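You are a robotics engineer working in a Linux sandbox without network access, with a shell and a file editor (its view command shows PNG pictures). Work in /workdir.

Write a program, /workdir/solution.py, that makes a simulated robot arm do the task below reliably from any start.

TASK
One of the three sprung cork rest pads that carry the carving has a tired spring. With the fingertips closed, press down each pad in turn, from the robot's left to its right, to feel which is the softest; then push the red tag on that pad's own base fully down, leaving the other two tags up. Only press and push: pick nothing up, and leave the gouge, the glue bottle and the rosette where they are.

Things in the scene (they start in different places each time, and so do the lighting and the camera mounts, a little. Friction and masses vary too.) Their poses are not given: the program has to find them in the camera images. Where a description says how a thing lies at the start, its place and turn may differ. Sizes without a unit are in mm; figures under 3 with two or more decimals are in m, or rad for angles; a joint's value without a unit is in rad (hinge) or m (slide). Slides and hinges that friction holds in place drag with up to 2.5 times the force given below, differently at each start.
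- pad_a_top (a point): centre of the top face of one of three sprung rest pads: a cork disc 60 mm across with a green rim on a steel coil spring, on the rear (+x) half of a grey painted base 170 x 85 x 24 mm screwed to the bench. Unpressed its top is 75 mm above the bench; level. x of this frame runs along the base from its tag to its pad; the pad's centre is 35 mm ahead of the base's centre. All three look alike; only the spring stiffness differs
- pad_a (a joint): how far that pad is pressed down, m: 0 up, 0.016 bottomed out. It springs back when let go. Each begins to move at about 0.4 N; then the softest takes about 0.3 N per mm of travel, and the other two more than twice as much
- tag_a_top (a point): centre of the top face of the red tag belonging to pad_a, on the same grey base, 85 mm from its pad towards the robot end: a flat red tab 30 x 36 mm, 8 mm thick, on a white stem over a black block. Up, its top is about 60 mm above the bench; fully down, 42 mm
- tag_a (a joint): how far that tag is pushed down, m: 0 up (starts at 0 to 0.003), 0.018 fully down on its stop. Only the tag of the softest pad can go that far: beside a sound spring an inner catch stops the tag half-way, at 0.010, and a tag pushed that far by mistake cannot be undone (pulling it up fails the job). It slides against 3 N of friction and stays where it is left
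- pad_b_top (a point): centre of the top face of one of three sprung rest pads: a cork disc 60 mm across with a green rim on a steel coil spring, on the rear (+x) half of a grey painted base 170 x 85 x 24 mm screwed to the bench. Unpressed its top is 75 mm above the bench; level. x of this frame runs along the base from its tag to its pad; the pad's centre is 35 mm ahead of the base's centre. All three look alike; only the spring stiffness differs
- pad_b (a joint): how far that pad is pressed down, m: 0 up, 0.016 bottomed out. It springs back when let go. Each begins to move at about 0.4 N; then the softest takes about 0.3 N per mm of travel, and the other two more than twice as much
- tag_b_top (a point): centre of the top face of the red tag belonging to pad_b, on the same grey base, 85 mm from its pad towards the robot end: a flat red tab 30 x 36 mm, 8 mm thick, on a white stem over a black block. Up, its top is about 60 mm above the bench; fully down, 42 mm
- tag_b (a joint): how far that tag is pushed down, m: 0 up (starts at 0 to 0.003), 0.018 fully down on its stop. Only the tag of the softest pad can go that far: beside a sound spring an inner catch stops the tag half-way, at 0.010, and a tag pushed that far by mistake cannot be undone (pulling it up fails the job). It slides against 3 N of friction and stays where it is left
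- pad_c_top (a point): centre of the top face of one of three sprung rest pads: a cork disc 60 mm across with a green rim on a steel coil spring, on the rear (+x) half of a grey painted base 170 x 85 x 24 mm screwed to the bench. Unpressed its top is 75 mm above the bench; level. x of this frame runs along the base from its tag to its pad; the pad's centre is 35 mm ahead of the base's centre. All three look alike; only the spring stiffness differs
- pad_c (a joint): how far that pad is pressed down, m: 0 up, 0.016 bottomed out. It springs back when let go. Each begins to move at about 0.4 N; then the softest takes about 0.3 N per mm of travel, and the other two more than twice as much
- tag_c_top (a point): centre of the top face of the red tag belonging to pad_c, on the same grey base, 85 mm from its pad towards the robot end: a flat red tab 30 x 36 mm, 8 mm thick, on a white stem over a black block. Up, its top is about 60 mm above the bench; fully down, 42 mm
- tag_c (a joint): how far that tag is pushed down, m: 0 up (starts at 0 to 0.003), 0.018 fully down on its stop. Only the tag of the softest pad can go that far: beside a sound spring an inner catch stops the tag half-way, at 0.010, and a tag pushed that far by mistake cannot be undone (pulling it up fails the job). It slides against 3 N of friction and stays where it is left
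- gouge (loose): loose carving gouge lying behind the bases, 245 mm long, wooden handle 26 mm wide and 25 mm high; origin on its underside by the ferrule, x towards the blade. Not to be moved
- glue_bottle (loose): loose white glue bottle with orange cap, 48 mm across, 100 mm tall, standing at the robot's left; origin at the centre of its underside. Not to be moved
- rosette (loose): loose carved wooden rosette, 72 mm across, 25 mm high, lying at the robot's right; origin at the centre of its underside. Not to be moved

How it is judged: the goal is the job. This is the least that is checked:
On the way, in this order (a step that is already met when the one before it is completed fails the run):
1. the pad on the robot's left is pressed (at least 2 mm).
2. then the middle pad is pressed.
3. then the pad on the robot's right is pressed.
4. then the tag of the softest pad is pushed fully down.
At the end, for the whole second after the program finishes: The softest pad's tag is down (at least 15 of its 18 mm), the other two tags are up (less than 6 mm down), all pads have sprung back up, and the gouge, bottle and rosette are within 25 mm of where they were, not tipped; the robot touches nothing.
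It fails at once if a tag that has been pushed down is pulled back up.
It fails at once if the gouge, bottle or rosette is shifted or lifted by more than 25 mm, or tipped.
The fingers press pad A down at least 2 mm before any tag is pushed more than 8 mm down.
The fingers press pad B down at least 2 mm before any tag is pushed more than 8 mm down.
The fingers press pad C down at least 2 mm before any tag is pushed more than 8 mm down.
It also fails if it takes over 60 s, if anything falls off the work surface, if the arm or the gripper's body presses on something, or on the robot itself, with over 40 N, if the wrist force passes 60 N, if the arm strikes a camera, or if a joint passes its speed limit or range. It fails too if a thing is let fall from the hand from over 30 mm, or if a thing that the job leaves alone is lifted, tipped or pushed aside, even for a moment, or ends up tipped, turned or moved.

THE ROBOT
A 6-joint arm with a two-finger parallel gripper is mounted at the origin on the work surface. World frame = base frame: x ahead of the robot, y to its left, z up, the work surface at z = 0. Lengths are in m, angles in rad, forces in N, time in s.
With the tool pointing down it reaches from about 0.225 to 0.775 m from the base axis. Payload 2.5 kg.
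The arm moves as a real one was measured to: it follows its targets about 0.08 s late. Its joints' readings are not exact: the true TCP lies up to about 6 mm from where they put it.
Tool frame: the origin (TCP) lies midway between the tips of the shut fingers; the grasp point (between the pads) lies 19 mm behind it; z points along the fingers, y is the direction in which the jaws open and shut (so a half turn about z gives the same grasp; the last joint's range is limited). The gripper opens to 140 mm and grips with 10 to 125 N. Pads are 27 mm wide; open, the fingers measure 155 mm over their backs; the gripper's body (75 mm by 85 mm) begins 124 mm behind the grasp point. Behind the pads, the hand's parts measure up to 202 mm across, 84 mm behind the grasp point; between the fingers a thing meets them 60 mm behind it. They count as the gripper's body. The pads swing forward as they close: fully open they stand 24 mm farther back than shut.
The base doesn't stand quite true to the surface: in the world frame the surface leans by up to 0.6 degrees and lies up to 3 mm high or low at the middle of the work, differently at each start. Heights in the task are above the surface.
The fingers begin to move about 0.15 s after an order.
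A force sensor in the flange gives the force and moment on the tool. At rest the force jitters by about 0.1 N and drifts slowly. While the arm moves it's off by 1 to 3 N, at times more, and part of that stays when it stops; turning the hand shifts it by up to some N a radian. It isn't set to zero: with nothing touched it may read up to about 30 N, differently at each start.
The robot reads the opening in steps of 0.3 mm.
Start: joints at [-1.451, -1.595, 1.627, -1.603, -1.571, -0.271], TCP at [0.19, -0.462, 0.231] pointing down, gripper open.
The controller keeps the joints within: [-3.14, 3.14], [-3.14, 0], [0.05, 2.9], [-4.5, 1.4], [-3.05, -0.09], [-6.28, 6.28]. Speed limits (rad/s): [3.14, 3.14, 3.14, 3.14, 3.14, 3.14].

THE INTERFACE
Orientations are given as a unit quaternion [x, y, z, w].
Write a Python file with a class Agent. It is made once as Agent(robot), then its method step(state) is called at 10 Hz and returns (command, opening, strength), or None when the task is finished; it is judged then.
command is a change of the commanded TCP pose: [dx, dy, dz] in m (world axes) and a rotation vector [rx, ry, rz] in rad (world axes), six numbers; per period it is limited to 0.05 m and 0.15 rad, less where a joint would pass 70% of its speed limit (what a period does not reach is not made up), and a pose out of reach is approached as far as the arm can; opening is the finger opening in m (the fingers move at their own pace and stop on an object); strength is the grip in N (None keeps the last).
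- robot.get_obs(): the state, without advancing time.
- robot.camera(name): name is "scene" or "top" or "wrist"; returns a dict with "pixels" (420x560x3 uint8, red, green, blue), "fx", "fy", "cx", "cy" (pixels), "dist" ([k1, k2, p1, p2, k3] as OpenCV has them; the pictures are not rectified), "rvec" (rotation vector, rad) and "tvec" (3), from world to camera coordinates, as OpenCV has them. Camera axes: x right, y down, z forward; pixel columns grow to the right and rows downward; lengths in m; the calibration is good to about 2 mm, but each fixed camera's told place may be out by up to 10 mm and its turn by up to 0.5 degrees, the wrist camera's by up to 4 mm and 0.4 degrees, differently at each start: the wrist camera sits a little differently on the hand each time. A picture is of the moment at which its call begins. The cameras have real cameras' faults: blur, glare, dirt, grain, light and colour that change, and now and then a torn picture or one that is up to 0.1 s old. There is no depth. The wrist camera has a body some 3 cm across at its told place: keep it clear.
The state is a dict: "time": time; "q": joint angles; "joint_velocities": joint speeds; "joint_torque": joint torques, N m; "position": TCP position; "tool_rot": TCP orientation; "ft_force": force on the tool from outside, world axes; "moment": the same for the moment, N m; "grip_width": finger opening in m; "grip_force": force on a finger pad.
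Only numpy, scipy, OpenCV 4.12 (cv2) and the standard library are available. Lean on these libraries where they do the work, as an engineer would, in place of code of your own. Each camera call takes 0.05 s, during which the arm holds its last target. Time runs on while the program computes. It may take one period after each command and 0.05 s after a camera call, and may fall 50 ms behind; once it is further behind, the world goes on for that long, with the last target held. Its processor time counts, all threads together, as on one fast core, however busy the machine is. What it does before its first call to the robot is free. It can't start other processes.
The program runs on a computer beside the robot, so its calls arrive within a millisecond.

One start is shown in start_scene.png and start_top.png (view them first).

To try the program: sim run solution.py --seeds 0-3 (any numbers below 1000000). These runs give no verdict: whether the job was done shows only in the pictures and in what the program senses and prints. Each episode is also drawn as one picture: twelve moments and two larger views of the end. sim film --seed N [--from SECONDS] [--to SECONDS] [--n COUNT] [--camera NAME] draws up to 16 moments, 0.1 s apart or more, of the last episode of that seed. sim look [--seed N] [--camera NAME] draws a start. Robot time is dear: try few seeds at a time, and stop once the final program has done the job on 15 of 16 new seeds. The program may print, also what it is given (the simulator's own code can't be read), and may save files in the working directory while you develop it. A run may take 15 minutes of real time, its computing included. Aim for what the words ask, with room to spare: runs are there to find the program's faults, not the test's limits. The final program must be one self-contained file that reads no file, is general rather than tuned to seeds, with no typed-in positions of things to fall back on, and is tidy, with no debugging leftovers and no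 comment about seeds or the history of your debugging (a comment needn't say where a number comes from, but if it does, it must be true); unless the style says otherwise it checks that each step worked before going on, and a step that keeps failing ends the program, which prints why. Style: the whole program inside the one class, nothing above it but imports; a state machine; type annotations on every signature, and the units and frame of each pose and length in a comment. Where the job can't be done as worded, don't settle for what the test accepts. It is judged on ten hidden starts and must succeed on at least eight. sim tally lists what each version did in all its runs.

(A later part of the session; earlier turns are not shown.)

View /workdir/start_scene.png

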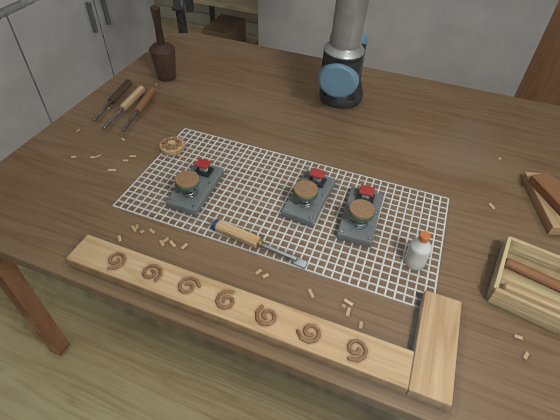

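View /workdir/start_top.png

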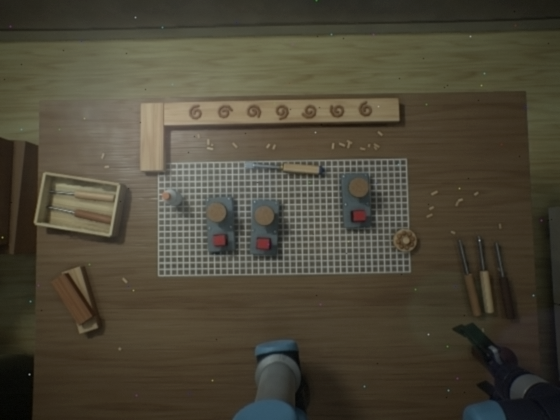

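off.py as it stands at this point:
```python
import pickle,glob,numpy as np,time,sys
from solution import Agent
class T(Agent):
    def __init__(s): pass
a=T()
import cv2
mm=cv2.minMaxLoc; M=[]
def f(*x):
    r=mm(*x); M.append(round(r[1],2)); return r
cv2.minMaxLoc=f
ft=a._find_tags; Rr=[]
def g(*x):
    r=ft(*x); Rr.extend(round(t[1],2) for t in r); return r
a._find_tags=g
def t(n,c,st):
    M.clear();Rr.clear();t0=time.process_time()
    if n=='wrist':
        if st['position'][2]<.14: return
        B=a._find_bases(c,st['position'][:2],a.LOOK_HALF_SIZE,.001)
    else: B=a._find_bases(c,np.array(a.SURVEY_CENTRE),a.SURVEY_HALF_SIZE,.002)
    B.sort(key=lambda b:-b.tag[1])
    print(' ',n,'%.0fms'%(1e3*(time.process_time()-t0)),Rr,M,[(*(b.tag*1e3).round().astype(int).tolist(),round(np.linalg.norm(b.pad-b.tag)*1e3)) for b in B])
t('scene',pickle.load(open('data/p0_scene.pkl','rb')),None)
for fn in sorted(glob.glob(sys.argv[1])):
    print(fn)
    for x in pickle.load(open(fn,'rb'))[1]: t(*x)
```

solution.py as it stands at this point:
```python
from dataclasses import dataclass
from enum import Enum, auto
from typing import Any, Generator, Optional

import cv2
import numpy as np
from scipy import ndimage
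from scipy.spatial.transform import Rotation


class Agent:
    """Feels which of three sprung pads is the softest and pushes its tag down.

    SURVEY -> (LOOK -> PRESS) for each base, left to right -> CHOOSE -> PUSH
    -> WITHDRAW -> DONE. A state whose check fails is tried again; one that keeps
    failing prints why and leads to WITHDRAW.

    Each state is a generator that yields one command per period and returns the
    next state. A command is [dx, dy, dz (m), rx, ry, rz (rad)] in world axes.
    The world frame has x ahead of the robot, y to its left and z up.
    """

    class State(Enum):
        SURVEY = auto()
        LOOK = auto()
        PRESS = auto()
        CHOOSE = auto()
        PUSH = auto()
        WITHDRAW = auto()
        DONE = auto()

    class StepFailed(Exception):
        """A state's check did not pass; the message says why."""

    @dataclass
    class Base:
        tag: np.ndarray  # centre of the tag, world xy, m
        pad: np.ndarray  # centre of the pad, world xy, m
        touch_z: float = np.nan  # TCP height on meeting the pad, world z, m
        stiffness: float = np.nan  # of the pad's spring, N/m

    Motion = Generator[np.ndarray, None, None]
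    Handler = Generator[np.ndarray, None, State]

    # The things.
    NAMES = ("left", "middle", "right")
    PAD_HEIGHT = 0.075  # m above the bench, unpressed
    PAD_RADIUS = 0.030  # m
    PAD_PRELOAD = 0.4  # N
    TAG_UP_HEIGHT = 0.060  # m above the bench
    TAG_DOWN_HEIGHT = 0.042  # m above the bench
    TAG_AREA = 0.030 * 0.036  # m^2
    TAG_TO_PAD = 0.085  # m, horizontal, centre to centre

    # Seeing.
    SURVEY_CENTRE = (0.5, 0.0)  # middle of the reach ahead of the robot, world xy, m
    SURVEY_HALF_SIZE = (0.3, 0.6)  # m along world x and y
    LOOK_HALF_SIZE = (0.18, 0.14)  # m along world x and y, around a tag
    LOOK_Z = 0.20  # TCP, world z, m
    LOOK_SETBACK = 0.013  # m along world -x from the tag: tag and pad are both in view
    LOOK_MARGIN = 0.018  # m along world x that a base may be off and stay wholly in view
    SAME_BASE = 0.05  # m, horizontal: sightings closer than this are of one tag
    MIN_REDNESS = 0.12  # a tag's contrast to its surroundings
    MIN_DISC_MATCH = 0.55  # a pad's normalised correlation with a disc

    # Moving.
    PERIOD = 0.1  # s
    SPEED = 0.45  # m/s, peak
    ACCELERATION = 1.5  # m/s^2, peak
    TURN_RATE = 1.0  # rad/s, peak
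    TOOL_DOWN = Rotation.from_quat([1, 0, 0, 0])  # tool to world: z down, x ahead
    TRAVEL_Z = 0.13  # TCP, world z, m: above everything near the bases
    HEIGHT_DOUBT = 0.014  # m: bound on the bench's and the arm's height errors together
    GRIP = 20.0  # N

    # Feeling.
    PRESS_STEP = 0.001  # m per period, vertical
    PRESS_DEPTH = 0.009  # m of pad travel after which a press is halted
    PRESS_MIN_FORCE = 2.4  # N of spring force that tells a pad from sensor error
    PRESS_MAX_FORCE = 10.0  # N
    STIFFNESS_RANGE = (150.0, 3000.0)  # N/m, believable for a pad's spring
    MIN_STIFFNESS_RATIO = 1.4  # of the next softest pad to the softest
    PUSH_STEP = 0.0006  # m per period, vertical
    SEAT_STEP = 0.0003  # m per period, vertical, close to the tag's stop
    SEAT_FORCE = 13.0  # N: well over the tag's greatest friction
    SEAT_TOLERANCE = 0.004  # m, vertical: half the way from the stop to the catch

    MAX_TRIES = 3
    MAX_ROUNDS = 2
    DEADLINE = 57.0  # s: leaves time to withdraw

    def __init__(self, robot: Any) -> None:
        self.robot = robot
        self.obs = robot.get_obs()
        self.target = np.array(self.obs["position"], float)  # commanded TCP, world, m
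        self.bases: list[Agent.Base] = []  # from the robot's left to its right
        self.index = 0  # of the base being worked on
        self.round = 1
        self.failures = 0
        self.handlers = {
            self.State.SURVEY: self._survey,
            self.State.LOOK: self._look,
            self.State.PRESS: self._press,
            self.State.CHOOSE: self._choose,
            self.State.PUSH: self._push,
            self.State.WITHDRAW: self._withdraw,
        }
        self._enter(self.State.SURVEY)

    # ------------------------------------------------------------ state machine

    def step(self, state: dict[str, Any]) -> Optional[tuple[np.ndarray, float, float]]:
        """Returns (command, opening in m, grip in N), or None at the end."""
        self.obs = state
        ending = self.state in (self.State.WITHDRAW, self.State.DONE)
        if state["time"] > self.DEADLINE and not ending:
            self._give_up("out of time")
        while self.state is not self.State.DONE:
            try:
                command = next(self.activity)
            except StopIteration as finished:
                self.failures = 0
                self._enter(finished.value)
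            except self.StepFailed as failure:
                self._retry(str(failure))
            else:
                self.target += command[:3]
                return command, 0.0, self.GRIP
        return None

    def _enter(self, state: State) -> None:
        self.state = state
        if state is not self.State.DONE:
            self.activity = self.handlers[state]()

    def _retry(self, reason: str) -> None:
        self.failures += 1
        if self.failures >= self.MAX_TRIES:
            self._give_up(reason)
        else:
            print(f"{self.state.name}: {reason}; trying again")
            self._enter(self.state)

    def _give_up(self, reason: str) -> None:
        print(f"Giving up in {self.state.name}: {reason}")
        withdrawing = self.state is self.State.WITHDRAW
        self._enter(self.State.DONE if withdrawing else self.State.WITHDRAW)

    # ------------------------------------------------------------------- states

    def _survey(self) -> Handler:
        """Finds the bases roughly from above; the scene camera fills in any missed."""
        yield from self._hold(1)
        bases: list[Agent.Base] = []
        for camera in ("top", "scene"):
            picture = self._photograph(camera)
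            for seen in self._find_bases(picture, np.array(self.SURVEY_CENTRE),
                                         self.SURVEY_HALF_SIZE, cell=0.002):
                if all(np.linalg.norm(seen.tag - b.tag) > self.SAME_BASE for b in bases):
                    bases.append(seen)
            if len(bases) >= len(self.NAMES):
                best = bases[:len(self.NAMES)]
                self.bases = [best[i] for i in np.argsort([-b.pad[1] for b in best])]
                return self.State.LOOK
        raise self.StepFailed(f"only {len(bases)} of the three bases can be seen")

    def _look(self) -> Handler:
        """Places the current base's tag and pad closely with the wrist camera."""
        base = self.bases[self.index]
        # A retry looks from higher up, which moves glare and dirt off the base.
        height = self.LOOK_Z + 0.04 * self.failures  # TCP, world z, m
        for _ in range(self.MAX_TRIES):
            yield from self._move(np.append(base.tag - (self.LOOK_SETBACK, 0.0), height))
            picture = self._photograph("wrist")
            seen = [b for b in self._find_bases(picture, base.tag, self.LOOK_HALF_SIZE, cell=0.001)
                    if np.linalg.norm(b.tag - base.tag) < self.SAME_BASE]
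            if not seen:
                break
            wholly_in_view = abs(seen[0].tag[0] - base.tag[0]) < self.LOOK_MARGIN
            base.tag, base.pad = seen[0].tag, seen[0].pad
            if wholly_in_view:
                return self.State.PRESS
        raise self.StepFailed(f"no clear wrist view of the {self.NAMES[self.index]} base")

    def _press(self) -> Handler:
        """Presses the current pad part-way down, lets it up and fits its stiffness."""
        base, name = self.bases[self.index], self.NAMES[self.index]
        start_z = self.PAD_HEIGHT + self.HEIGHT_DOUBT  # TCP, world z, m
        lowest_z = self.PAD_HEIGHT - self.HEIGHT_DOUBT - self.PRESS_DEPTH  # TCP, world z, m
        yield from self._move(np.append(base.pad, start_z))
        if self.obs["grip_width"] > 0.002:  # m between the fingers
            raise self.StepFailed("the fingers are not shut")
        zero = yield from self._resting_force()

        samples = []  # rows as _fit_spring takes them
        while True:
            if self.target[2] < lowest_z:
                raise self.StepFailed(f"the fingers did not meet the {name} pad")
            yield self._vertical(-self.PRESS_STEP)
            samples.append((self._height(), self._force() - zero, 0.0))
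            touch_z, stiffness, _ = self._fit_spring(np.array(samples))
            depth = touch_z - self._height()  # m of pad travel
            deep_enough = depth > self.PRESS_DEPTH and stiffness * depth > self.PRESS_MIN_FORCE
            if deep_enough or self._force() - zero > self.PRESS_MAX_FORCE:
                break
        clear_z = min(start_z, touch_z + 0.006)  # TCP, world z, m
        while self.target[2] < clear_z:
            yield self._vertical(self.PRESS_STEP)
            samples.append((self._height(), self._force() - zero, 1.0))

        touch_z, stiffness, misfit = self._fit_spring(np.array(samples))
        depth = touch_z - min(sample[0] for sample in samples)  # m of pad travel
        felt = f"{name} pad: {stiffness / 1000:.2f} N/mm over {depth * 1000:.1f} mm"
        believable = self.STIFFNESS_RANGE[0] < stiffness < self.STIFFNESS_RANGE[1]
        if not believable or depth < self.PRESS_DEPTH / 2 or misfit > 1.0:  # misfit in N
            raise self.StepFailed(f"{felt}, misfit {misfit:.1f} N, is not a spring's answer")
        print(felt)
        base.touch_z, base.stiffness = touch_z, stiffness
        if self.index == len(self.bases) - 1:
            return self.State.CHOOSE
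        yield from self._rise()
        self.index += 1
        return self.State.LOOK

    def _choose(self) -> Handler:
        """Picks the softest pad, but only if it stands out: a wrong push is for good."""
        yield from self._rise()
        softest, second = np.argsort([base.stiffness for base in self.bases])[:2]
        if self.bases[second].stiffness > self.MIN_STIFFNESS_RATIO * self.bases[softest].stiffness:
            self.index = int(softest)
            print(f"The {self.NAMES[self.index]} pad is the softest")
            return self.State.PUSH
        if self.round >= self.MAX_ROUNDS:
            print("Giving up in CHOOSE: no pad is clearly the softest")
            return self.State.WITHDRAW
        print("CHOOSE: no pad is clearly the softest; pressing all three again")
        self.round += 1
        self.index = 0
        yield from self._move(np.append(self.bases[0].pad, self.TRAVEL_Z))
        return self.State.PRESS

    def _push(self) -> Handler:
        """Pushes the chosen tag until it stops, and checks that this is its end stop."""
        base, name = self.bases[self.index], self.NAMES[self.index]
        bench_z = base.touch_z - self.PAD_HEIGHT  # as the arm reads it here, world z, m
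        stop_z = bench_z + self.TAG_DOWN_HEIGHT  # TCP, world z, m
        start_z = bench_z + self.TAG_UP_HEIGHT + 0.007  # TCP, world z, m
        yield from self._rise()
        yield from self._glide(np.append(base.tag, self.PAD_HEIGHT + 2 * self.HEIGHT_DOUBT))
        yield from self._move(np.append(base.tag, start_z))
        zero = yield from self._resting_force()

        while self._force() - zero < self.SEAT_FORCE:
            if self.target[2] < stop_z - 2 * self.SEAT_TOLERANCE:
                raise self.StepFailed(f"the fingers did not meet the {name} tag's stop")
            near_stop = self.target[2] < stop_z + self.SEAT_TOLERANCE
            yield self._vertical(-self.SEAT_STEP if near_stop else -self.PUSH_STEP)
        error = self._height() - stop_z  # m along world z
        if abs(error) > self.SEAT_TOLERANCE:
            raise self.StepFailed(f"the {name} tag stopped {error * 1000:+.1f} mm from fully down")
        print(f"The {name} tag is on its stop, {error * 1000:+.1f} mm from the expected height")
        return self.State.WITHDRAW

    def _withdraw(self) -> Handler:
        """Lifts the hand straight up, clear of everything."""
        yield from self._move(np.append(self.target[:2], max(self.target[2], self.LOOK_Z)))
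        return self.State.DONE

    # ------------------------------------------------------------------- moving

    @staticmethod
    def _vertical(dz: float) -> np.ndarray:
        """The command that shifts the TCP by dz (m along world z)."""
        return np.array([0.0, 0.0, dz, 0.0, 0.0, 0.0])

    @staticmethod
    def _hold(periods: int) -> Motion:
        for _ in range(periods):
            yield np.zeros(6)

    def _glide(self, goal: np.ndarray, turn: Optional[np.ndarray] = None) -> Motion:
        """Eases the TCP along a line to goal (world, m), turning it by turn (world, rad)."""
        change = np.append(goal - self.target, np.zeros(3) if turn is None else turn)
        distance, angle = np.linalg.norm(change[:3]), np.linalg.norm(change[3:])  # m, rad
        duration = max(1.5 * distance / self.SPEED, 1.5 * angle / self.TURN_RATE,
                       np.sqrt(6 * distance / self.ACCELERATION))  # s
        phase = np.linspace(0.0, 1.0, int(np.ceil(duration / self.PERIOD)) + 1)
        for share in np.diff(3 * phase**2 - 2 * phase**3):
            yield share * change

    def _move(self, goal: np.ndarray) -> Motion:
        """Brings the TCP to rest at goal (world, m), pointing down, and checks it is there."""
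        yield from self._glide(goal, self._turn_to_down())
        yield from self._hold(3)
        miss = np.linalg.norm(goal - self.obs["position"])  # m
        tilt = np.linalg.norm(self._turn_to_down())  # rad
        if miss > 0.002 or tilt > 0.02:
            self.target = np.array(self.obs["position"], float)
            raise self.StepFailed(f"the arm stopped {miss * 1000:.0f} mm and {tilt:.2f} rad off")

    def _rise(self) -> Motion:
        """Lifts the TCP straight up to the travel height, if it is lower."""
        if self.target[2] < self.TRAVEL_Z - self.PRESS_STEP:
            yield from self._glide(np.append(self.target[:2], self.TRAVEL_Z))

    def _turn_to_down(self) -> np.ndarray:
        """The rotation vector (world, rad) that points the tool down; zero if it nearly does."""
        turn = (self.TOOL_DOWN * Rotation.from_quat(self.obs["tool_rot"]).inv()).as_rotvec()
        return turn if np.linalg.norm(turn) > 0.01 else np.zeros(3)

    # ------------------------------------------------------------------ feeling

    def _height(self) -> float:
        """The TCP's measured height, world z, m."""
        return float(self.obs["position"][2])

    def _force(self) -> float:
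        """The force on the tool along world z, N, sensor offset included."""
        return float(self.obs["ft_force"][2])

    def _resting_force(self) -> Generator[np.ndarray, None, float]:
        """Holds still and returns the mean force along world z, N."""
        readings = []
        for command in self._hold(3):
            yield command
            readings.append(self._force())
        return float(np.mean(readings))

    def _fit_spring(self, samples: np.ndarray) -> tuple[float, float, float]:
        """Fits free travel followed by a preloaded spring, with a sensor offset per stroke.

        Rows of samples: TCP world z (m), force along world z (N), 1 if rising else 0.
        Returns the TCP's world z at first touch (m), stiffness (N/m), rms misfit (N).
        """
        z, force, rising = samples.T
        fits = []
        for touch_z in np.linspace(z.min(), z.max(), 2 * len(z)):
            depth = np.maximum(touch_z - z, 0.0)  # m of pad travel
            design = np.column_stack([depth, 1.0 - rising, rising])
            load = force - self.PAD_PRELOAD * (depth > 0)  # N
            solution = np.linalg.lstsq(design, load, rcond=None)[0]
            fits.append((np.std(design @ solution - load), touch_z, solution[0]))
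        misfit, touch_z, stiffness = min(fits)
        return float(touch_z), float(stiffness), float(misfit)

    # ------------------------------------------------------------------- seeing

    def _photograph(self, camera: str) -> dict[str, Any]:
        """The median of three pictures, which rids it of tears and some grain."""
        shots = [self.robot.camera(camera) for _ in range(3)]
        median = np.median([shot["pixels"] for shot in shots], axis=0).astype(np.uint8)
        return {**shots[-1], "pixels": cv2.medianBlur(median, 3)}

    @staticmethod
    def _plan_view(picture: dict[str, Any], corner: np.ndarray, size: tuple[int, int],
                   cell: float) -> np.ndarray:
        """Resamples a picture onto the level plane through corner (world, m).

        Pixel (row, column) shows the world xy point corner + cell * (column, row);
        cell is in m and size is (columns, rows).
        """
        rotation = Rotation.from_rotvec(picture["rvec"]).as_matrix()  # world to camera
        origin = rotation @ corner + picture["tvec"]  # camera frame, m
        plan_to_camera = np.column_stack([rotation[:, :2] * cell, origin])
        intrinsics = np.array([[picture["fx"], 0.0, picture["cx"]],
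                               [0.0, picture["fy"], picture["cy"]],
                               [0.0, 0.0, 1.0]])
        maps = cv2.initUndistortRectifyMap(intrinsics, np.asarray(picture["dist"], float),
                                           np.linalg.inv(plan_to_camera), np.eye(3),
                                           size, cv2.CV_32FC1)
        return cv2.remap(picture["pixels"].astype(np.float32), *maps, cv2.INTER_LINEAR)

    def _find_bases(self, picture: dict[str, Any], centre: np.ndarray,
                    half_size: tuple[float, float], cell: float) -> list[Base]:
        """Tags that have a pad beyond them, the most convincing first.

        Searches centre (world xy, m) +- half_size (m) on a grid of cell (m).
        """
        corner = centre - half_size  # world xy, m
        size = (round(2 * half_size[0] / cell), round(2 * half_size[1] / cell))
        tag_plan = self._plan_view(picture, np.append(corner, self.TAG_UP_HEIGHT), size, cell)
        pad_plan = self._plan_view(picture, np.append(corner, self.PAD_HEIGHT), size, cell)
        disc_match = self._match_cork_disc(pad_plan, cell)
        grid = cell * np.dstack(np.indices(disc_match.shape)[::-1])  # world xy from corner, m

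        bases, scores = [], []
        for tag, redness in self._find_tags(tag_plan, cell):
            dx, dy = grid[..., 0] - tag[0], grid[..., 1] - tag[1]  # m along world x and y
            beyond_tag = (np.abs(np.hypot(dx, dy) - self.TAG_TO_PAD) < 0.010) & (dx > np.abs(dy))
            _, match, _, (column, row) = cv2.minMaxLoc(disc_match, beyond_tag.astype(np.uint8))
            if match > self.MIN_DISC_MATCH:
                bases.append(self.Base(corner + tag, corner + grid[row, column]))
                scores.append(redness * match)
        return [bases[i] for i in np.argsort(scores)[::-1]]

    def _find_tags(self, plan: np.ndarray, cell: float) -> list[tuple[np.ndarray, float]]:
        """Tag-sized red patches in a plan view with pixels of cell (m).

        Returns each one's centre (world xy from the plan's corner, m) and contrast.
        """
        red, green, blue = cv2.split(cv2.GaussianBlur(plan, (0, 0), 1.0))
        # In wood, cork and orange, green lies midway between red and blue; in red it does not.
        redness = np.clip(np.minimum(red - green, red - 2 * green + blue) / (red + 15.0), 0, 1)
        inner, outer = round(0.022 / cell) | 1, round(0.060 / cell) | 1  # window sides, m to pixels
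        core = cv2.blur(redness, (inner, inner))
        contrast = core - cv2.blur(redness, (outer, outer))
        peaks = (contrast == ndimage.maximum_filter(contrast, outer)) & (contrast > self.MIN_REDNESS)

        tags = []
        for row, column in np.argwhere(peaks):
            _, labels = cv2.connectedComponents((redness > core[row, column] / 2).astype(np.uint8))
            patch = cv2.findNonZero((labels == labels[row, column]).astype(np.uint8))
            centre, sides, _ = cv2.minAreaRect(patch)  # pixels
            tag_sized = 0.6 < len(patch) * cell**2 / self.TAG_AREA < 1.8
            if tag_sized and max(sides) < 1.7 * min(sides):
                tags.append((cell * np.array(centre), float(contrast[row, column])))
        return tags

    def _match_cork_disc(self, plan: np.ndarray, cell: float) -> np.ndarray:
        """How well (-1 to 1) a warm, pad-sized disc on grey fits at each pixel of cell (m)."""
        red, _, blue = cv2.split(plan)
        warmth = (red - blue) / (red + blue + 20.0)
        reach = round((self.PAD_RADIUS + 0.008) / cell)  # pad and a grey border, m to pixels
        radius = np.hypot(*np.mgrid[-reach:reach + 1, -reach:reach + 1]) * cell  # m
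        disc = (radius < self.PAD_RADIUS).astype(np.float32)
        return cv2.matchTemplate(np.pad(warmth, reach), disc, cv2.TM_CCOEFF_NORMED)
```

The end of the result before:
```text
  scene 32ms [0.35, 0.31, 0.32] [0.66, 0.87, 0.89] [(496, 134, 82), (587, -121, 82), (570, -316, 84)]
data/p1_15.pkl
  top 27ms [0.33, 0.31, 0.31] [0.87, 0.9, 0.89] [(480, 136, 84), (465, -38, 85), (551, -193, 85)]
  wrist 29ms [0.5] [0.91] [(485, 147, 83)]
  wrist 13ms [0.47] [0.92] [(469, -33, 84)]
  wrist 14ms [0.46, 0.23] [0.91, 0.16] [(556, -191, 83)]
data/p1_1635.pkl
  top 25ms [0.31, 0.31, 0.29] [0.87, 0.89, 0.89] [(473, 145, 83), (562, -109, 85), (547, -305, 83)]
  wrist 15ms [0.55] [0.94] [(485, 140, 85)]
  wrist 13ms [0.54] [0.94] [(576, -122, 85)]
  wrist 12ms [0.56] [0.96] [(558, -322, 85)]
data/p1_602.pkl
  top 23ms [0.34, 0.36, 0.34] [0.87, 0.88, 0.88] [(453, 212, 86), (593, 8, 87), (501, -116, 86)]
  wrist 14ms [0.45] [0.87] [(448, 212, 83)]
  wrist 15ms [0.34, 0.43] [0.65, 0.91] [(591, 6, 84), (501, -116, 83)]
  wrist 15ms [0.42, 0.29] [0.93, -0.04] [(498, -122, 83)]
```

```bash
cd /workdir; cat solution.py dbg_tail.py > dbg.py; sim run dbg.py --seeds 4-7
```

```text
seed 4: ran (32.45 s)
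  peaks (forces smoothed over 0.04 s; joint_speed as a share of its limit): {'wrist_N': 17.34, 'joint_speed': 0.37}
  printed:
    left pad: 0.84 N/mm over 9.6 mm
    middle pad: 0.32 N/mm over 9.4 mm
    right pad: 0.99 N/mm over 10.2 mm
    The middle pad is the softest
    The middle tag is on its stop, -0.6 mm from the expected height
    data/d_1859.pkl [(array([0.538, 0.159]), array([0.617, 0.133]), 0.0795), (array([ 0.567, -0.106]), array([ 0.648, -0.128]), 0.081), (array([ 0.501, -0.279]), array([ 0.583, -0.296]), 0.0813)]
seed 5: ran (34.95 s)
  peaks (forces smoothed over 0.04 s; joint_speed as a share of its limit): {'wrist_N': 16.33, 'joint_speed': 0.43}
  printed:
    left pad: 0.29 N/mm over 9.7 mm
    middle pad: 1.06 N/mm over 9.3 mm
    right pad: 0.72 N/mm over 9.0 mm
    The left pad is the softest
    The left tag is on its stop, -0.3 mm from the expected height
    data/d_19807.pkl [(array([0.487, 0.314]), array([0.57 , 0.295]), 0.0793), (array([0.527, 0.001]), array([ 0.61 , -0.014]), 0.0764), (array([ 0.526, -0.236]), array([ 0.608, -0.257]), 0.0749)]
seed 6: ran (33.05 s)
  peaks (forces smoothed over 0.04 s; joint_speed as a share of its limit): {'wrist_N': 16.16, 'joint_speed': 0.35}
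  printed:
    left pad: 0.28 N/mm over 8.5 mm
    middle pad: 1.00 N/mm over 9.5 mm
    right pad: 0.66 N/mm over 10.0 mm
    The left pad is the softest
    The left tag is on its stop, -0.3 mm from the expected height
    data/d_22583.pkl [(array([0.612, 0.153]), array([0.696, 0.143]), 0.08), (array([ 0.512, -0.055]), array([ 0.594, -0.029]), 0.0795), (array([ 0.58 , -0.242]), array([ 0.663, -0.259]), 0.08)]
seed 7: ran (32.65 s)
  peaks (forces smoothed over 0.04 s; joint_speed as a share of its limit): {'wrist_N': 15.22, 'joint_speed': 0.44}
  printed:
    left pad: 1.08 N/mm over 9.3 mm
    middle pad: 0.36 N/mm over 9.4 mm
    right pad: 0.79 N/mm over 9.2 mm
    The middle pad is the softest
    The middle tag is on its stop, -0.9 mm from the expected height
    data/d_15839.pkl [(array([0.436, 0.218]), array([0.517, 0.194]), 0.0802), (array([0.487, 0.006]), array([0.566, 0.036]), 0.079), (array([ 0.558, -0.147]), array([ 0.641, -0.162]), 0.0782)]
seed 4 drawn, picture: /workdir/pics/film_8_4.png
seed 5 drawn, picture: /workdir/pics/film_8_5.png
seed 6 drawn, picture: /workdir/pics/film_8_6.png
seed 7 drawn, picture: /workdir/pics/film_8_7.png
4 run
```

```bash
cd /workdir; python3 off.py 'data/d_*'; cat > v2.py <<'E'
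import pickle,glob,numpy as np,cv2
r=[];W=[]
for f in sorted(glob.glob('data/d_*')):
    log,im=pickle.load(open(f,'rb'))
    L=[l for l in log if l[0][:4] in('PUSH','WITH') and l[1]['position'][2]<.075]
    z=np.array([l[1]['position'][2] for l in L]);F=np.array([l[1]['ft_force'][2] for l in L]);F-=F[4]
    g=np.full((420,560,3),255,np.uint8)
    for a in range(-2,19,2): cv2.line(g,(0,360-a*18),(560,360-a*18),(220,)*3); cv2.putText(g,str(a),(0,360-a*18),0,.4,0)
    for a in range(35,75,5): cv2.line(g,((78-a)*12,0),((78-a)*12,400),(220,)*3); cv2.putText(g,str(a),((78-a)*12,415),0,.4,0)
    m=np.argmin(z)
    for i in range(len(z)): cv2.circle(g,(int((78-z[i]*1000)*12),int(360-F[i]*18)),2,(255,0,0) if i<=m else (0,0,255),-1)
    r.append(g); W.append(im[2][1]['pixels'][...,::-1])
cv2.imwrite('f.png',np.vstack([np.hstack(r),np.hstack(W)]))
E
python3 v2.py; sim film --seed 5 --from 28 --to 35 --n 8 --camera wrist
```

View /workdir/f.png

View /workdir/pics/film_8_5.png

```text
  scene 46ms [0.35, 0.31, 0.32] [0.66, 0.87, 0.89] [(496, 134, 82), (587, -121, 82), (570, -316, 84)]
data/d_15839.pkl
  top 30ms [0.35, 0.34, 0.33] [0.87, 0.89, 0.87] [(434, 210, 83), (483, 4, 85), (554, -144, 86)]
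  scene 29ms [0.34, 0.33, 0.3] [0.8, 0.88, 0.82] [(423, 226, 83), (475, 16, 81), (547, -135, 85)]
  wrist 14ms [0.49] [0.81] [(436, 218, 84)]
  wrist 14ms [0.5] [0.89] [(487, 6, 85)]
  wrist 15ms [0.48] [0.9] [(558, -147, 84)]
data/d_1859.pkl
  top 24ms [0.33, 0.33, 0.33] [0.84, 0.89, 0.87] [(527, 160, 85), (554, -98, 85), (489, -265, 86)]
  scene 27ms [0.35, 0.35, 0.35] [0.64, 0.79, 0.84] [(520, 158, 84), (550, -107, 85), (481, -282, 87)]
  wrist 14ms [0.44] [0.8] [(538, 159, 84)]
  wrist 20ms [0.2, 0.42, 0.19] [0.27, 0.85, 0.36] [(567, -106, 84)]
  wrist 16ms [0.41] [0.91] [(501, -279, 84)]
data/d_19807.pkl
  top 27ms [0.32, 0.32, 0.3] [0.88, 0.91, 0.86] [(481, 309, 84), (516, 2, 85), (514, -226, 86)]
  scene 26ms [0.34, 0.34, 0.35, 0.13] [0.77, 0.79, 0.87, 0.4] [(482, 306, 82), (523, -4, 83), (526, -236, 82)]
  wrist 15ms [0.55, 0.28] [0.94, 0.0] [(487, 314, 85)]
  wrist 28ms [0.22, 0.54] [0.28, 0.95] [(527, 1, 85)]
  wrist 15ms [0.21, 0.53] [0.29, 0.95] [(526, -236, 84)]
data/d_22583.pkl
  top 25ms [0.31, 0.31, 0.32] [0.85, 0.89, 0.84] [(604, 149, 84), (505, -53, 86), (574, -237, 87)]
  scene 25ms [0.34, 0.34, 0.3] [0.82, 0.89, 0.86] [(613, 154, 86), (515, -51, 84), (588, -235, 83)]
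  wrist 12ms [0.38] [0.92] [(612, 153, 85)]
  wrist 12ms [0.38] [0.9] [(512, -55, 86)]
  wrist 11ms [0.36] [0.94] [(580, -242, 85)]
picture: /workdir/pics/part_0_5.png
```

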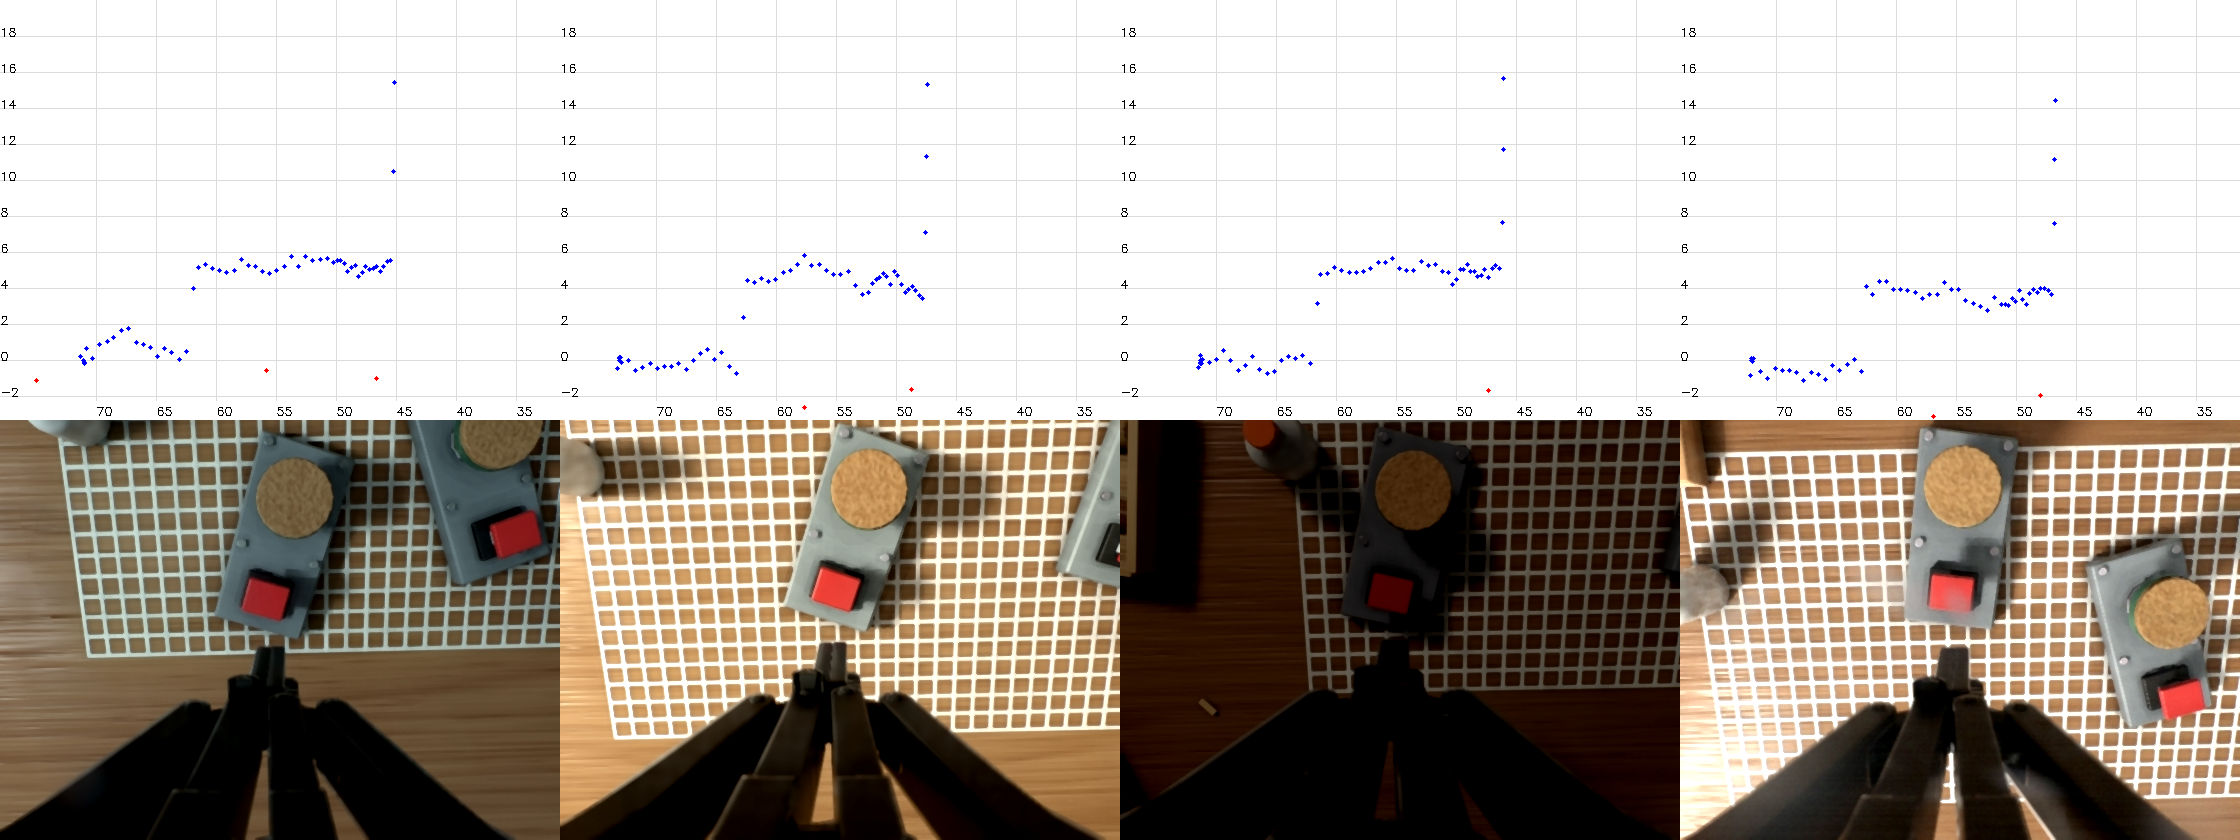

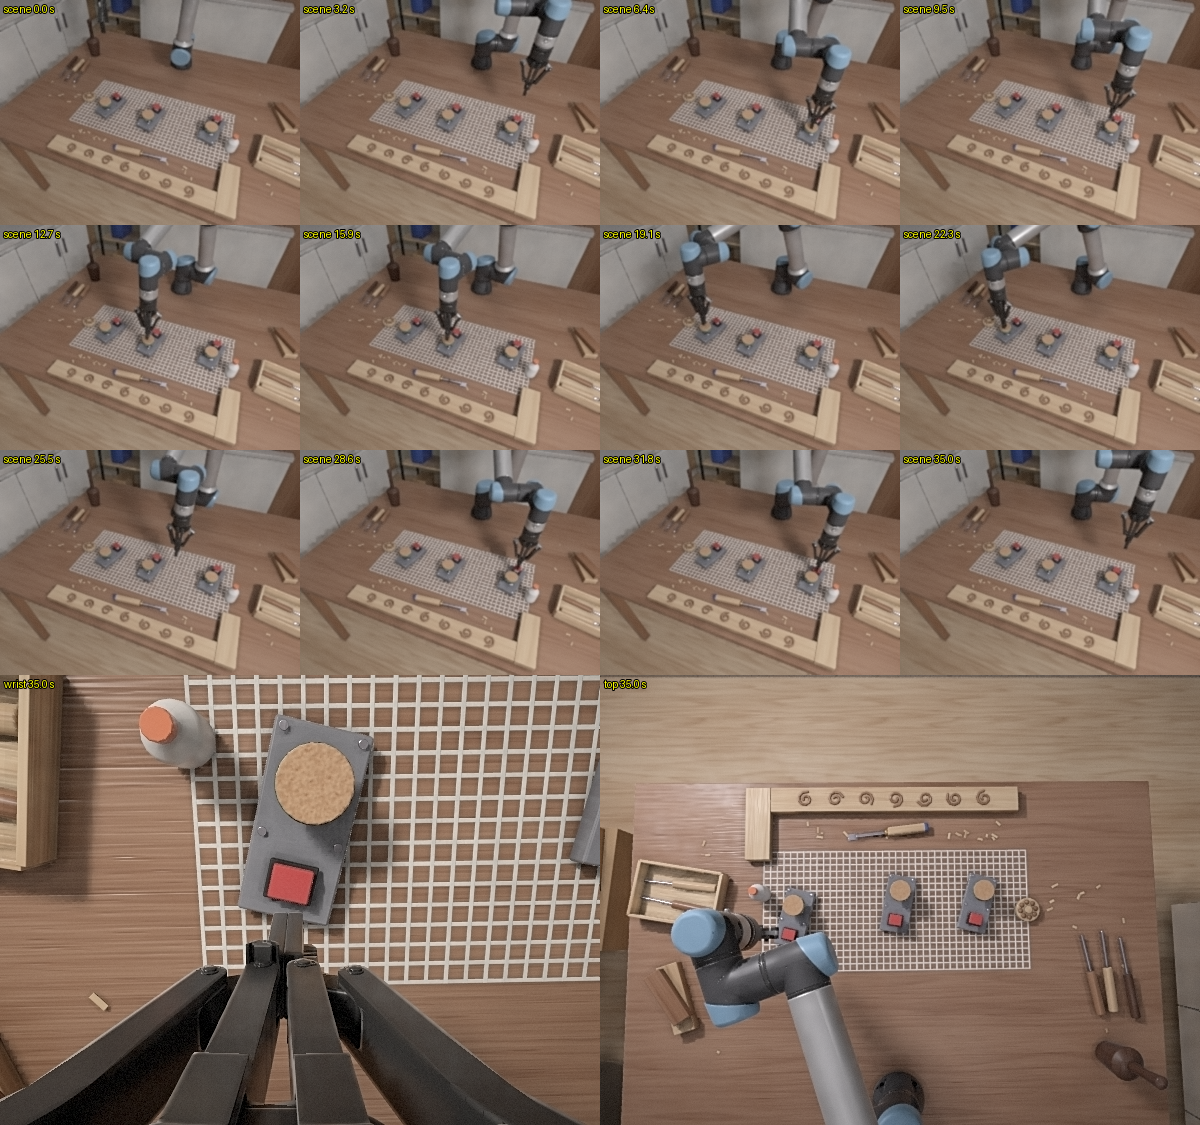

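View /workdir/pics/part_0_5.png

```bash
cd /workdir; cat > mc.py <<'E'
# state machine against a toy arm/spring model with exaggerated sensor error
import numpy as np,io,contextlib,sys,collections
from solution import Agent
def run(seed,sig,blind=False):
    g=np.random.default_rng(seed); ks=g.permutation([g.uniform(270,340),g.uniform(660,800),1050]); off=g.uniform(-8,9)
    tags=[np.array([.5,y]) for y in(.3,0,-.3)]
    st=dict(time=0.,position=np.array([.19,-.46,.23]),tool_rot=[1,0,0,0],ft_force=np.zeros(3),grip_width=0.)
    class Rb:
        def get_obs(s): return st
    class A(Agent):
        def _photograph(s,c): st['time']+=.15
        def _find_bases(s,*a,**k): return [] if blind else [s.Base(t.copy(),t+(.085,0)) for t in tags]
    a=A(Rb()); p=st['position'].copy(); n=0; T=np.zeros(3); mx=0;dm=0
    out=io.StringIO()
    with contextlib.redirect_stdout(out):
        while (o:=a.step(st)) is not None:
            q=p+.25*o[0][:3]; p=p+o[0][:3]; F=0
            if o[0].any(): n=.85*n+sig*.53*g.normal()
            for i,t in enumerate(tags):
                if np.linalg.norm(q[:2]-t-(.085,0))<.04:
                    d=.075+off/1e3-q[2]; dm=max(dm,d)
                    if d>0: F=.4+ks[i]*min(d,.016)+max(0,d-.016)*14e3; q[2]+=max(0,d-.016)
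                if np.linalg.norm(q[:2]-t)<.025:
                    d=.06+off/1e3-q[2]; lim=.018 if ks[i]<400 else .01
                    if d>=T[i] and d>0: T[i]=min(d,lim); F=7.5+max(0,d-lim)*14e3; q[2]+=max(0,d-lim)
            mx=max(mx,F)
            st=dict(st,time=st['time']+.1,position=q,ft_force=np.array([0,0,F+n+.15*g.normal()-.3*np.sign(o[0][2])]))
    s=out.getvalue()
    return T[np.argmin(ks)]>.0179 and T.sum()<.0181,st['time'],mx,dm,s
for sig in(.5,1.0):
    R=[run(i,sig) for i in range(200)]
    print(sig,'ok',sum(r[0] for r in R),'t',max(r[1] for r in R),'F',max(r[2] for r in R),'bottomed',sum(r[3]>.016 for r in R),'retry',sum('again' in r[4] for r in R),'giveup',sum('Giving' in r[4] for r in R))
    for r in [r for r in R if not r[0] or 'Giving' in r[4]][:6]: print(r[0],r[4])
print(run(0,.5,True))
E
OMP_NUM_THREADS=1 python3 mc.py
```

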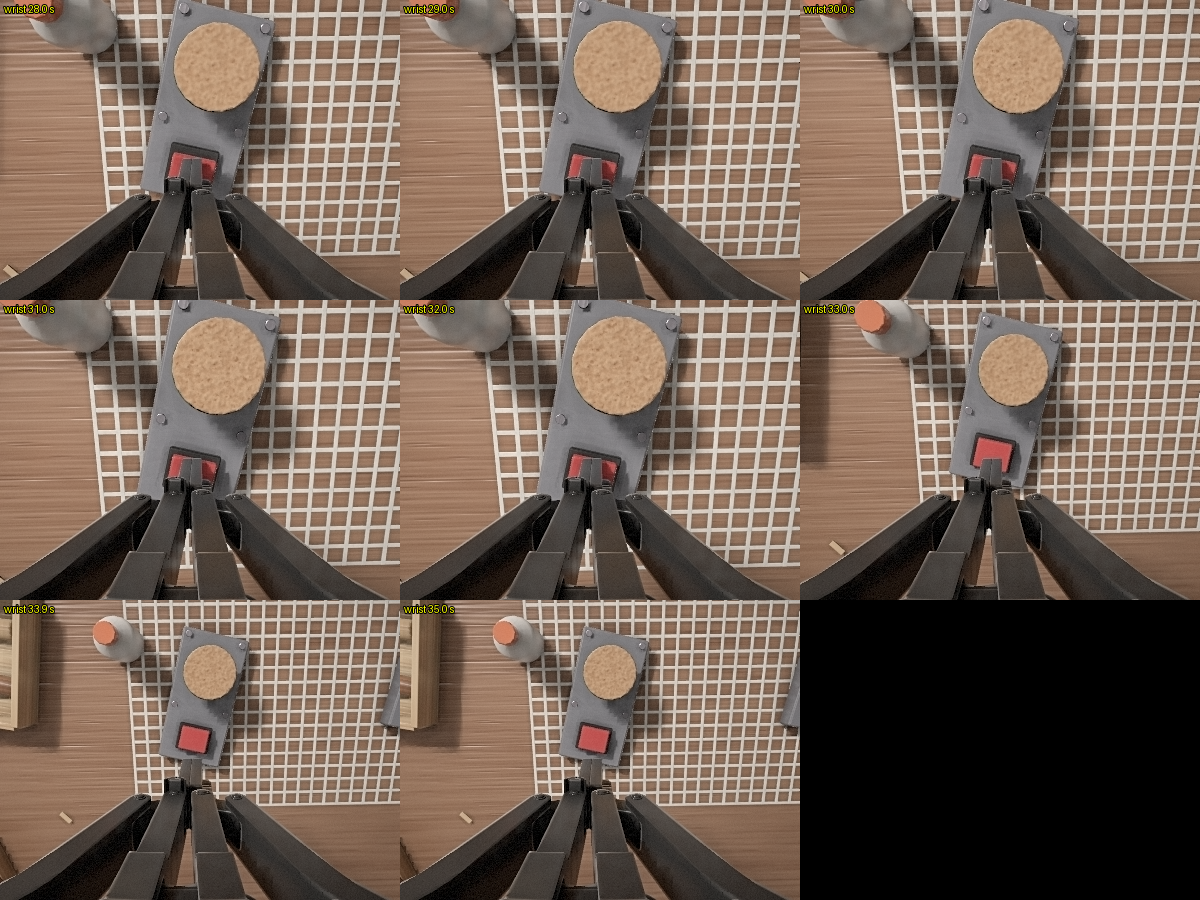

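```text
0.5 ok 200 t 56.70000000000053 F 17.99235288796916 bottomed 0 retry 6 giveup 1
True left pad: 1.05 N/mm over 10.1 mm
middle pad: 0.85 N/mm over 10.1 mm
right pad: 0.18 N/mm over 13.0 mm
The right pad is the softest
PUSH: the right tag stopped -4.9 mm from fully down; trying again
PUSH: the right tag stopped -4.9 mm from fully down; trying again
Giving up in PUSH: the right tag stopped -4.9 mm from fully down

1.0 ok 161 t 58.20000000000055 F 30.17710052379386 bottomed 10 retry 78 giveup 44
False left pad: 0.52 N/mm over 11.3 mm
middle pad: 0.25 N/mm over 12.1 mm
right pad: 0.98 N/mm over 9.3 mm
The middle pad is the softest
The middle tag is on its stop, +0.6 mm from the expected height

False left pad: 0.56 N/mm over 7.9 mm
middle pad: 1.16 N/mm over 9.3 mm
PRESS: right pad: 11.36 N/mm over 0.8 mm, misfit 1.9 N, is not a spring's answer; trying again
right pad: 0.47 N/mm over 10.0 mm
CHOOSE: no pad is clearly the softest; pressing all three again
left pad: 0.84 N/mm over 10.2 mm
middle pad: 1.00 N/mm over 9.8 mm
right pad: 0.40 N/mm over 12.2 mm
The right pad is the softest
Giving up in PUSH: out of time

False left pad: 0.81 N/mm over 10.0 mm
PRESS: middle pad: 0.14 N/mm over 14.9 mm, misfit 0.8 N, is not a spring's answer; trying again
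middle pad: 0.41 N/mm over 10.4 mm
right pad: 0.52 N/mm over 8.7 mm
CHOOSE: no pad is clearly the softest; pressing all three again
left pad: 0.95 N/mm over 10.6 mm
middle pad: 0.33 N/mm over 11.0 mm
right pad: 1.31 N/mm over 8.5 mm
The middle pad is the softest
Giving up in PUSH: out of time

True left pad: 0.45 N/mm over 9.8 mm
middle pad: 1.20 N/mm over 9.2 mm
right pad: 0.77 N/mm over 11.3 mm
The left pad is the softest
PUSH: the left tag stopped +4.7 mm from fully down; trying again
PUSH: the left tag stopped +4.7 mm from fully down; trying again
Giving up in PUSH: the left tag stopped +4.7 mm from fully down

False left pad: 0.24 N/mm over 6.4 mm
middle pad: 0.46 N/mm over 11.3 mm
right pad: 0.28 N/mm over 10.3 mm
CHOOSE: no pad is clearly the softest; pressing all three again
PRESS: left pad: 0.84 N/mm over 4.0 mm, misfit 0.6 N, is not a spring's answer; trying again
left pad: 0.57 N/mm over 10.3 mm
middle pad: 0.39 N/mm over 10.5 mm
right pad: 1.08 N/mm over 9.2 mm
The middle pad is the softest
Giving up in PUSH: out of time

False PRESS: left pad: 0.11 N/mm over 28.0 mm, misfit 0.6 N, is not a spring's answer; trying again
PRESS: left pad: 0.10 N/mm over 21.4 mm, misfit 0.9 N, is not a spring's answer; trying again
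left pad: 0.24 N/mm over 10.5 mm
middle pad: 0.65 N/mm over 4.7 mm
right pad: 0.94 N/mm over 10.3 mm
The left pad is the softest
PUSH: the fingers did not meet the left tag's stop; trying again
PUSH: the fingers did not meet the left tag's stop; trying again
Giving up in PUSH: out of time

(np.False_, 1.5000000000000002, 0, 0, 'SURVEY: only 0 of the three bases can be seen; trying again\nSURVEY: only 0 of the three bases can be seen; trying again\nGiving up in SURVEY: only 0 of the three bases can be seen\n')
```

```bash
cd /workdir; python3 - <<'E'
s=open('solution.py').read()
def r(a,b):
    global s
    assert s.count(a)==1,a
    s=s.replace(a,b)
r("import dataclass","import dataclass, field")
r("stiffness: float = np.nan  # of the pad's spring, N/m","stiffnesses: list[float] = field(default_factory=list)  # N/m, one per press")
r("PRESS_DEPTH = 0.009","PRESS_DEPTH = 0.011")
r("PRESS_MIN_FORCE = 2.4","PRESS_MIN_FORCE = 2.6")
r("PRESS_MAX_FORCE = 10.0","PRESS_MAX_FORCE = 11.0")
r("    SEAT_TOLERANCE = 0.004  # m, vertical: half the way from the stop to the catch\n",
"""    SEAT_ZONE = 0.004  # m above the tag's expected stop where the push slows
    MIN_TAG_DRAG = 1.5  # N: half the tag's least friction
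    MIN_TAG_SLIDE = 0.013  # m, vertical: the catch allows 0.010 at most, the stop 0.015 at least
""")
r("""        base.touch_z, base.stiffness = touch_z, stiffness
        if self.index == len(self.bases) - 1:
            return self.State.CHOOSE
        yield from self._rise()
        self.index += 1
        return self.State.LOOK
""","""        base.touch_z = touch_z
        base.stiffnesses.append(stiffness)
        if self.index == len(self.bases) - 1:
            return self.State.CHOOSE
        self.index += 1
        return self.State.LOOK if self.round == 1 else self.State.PRESS
""")
r("""        yield from self._rise()
        softest, second = np.argsort([base.stiffness for base in self.bases])[:2]
        if self.bases[second].stiffness > self.MIN_STIFFNESS_RATIO * self.bases[softest].stiffness:
""","""        yield from self._rise()
        stiffness = [np.mean(base.stiffnesses) for base in self.bases]  # N/m
        softest, second = np.argsort(stiffness)[:2]
        if stiffness[second] > self.MIN_STIFFNESS_RATIO * stiffness[softest]:
""")
r("        yield from self._move(np.append(self.bases[0].pad, self.TRAVEL_Z))\n","")
a=s.index("        yield from self._rise()\n        yield from self._glide(np.append(base.tag"); b=s.index("        return self.State.WITHDRAW\n\n    def _withdraw")
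s=s[:a]+"""        yield from self._move(np.append(base.tag, start_z))
        zero = yield from self._resting_force()

        samples = [(self._height(), 0.0)]  # rows as _fit_drag takes them
        while samples[-1][1] < self.SEAT_FORCE:
            if self.target[2] < stop_z - self.HEIGHT_DOUBT:
                raise self.StepFailed(f"the fingers did not meet the {name} tag's stop")
            near_stop = self.target[2] < stop_z + self.SEAT_ZONE
            yield self._vertical(-self.SEAT_STEP if near_stop else -self.PUSH_STEP)
            samples.append((self._height(), self._force() - zero))
        slide, drag = self._fit_drag(np.array(samples))
        felt = f"{name} tag: slid {slide * 1000:.1f} mm against {drag:.1f} N"
        if slide < self.MIN_TAG_SLIDE or drag < self.MIN_TAG_DRAG:
            raise self.StepFailed(f"{felt}, which is not its full stroke")
        print(f"{felt} and is on its end stop")
"""+s[b:]
r('''        """Brings the TCP to rest at goal (world, m), pointing down, and checks it is there."""
''','''        """Brings the TCP to rest at goal (world, m), pointing down, and checks it is there.

        It goes sideways only at the travel height or above.
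        """
        if np.linalg.norm(goal[:2] - self.target[:2]) > self.ARRIVED:
            yield from self._rise()
            if goal[2] < self.TRAVEL_Z:
                yield from self._glide(np.append(goal[:2], self.TRAVEL_Z))
''')
r("miss > 0.002 or","miss > self.ARRIVED or")
r("self.TRAVEL_Z - self.PRESS_STEP","self.TRAVEL_Z - self.ARRIVED")
r("    GRIP = 20.0","    ARRIVED = 0.002  # m from a goal that counts as there\n    GRIP = 20.0")
r("""    # ------------------------------------------------------------------- seeing
""",'''    @staticmethod
    def _fit_drag(samples: np.ndarray) -> tuple[float, float]:
        """Fits free travel followed by steady friction to a push that ended on a stop.

        Rows of samples: TCP world z (m), force along world z (N).
        Returns the vertical distance slid (m) and the friction (N).
        """
        stop_z = samples[-1, 0]  # TCP, world z, m
        z, force = samples[samples[:, 0] > stop_z + 0.001].T
        if len(z) < 2:
            return 0.0, 0.0
        misfits = [i * force[:i].var() + (len(z) - i) * force[i:].var() for i in range(1, len(z))]
        touch = 1 + int(np.argmin(misfits))
        slide = z[touch - 1:touch + 1].mean() - stop_z
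        return float(slide), float(force[touch:].mean() - force[:touch].mean())

    # ------------------------------------------------------------------- seeing
''')
r("""    -> WITHDRAW -> DONE. A state whose check fails is tried again; one that keeps
    failing prints why and leads to WITHDRAW.""","""    -> WITHDRAW -> DONE. If in doubt, CHOOSE orders another round of presses. A state
    whose check fails is tried again; one that keeps failing prints why and leads to
    WITHDRAW.""")
open('solution.py','w').write(s)
E
OMP_NUM_THREADS=1 python3 mc.py | grep -E "ok|Giving"
```

```text
0.5 ok 200 t 45.30000000000037 F 23.31868003637386 bottomed 2 retry 200 giveup 0
1.0 ok 185 t 58.100000000000556 F 34.9966954647611 bottomed 28 retry 200 giveup 14
PUSH: left tag: slid 10.0 mm against 8.2 N, which is not its full stroke; trying again
PUSH: left tag: slid 4.6 mm against 0.9 N, which is not its full stroke; trying again
PUSH: left tag: slid 10.2 mm against 7.4 N, which is not its full stroke; trying again
PUSH: left tag: slid 22.2 mm against 0.8 N, which is not its full stroke; trying again
Giving up in PUSH: left tag: slid 3.2 mm against -1.2 N, which is not its full stroke
Giving up in PUSH: out of time
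Giving up in PRESS: left pad: 0.11 N/mm over 17.5 mm, misfit 0.5 N, is not a spring's answer
Giving up in CHOOSE: no pad is clearly the softest
Giving up in CHOOSE: no pad is clearly the softest
(np.False_, 1.5000000000000002, 0, 0, 'SURVEY: only 0 of the three bases can be seen; trying again\nSURVEY: only 0 of the three bases can be seen; trying again\nGiving up in SURVEY: only 0 of the three bases can be seen\n')
```

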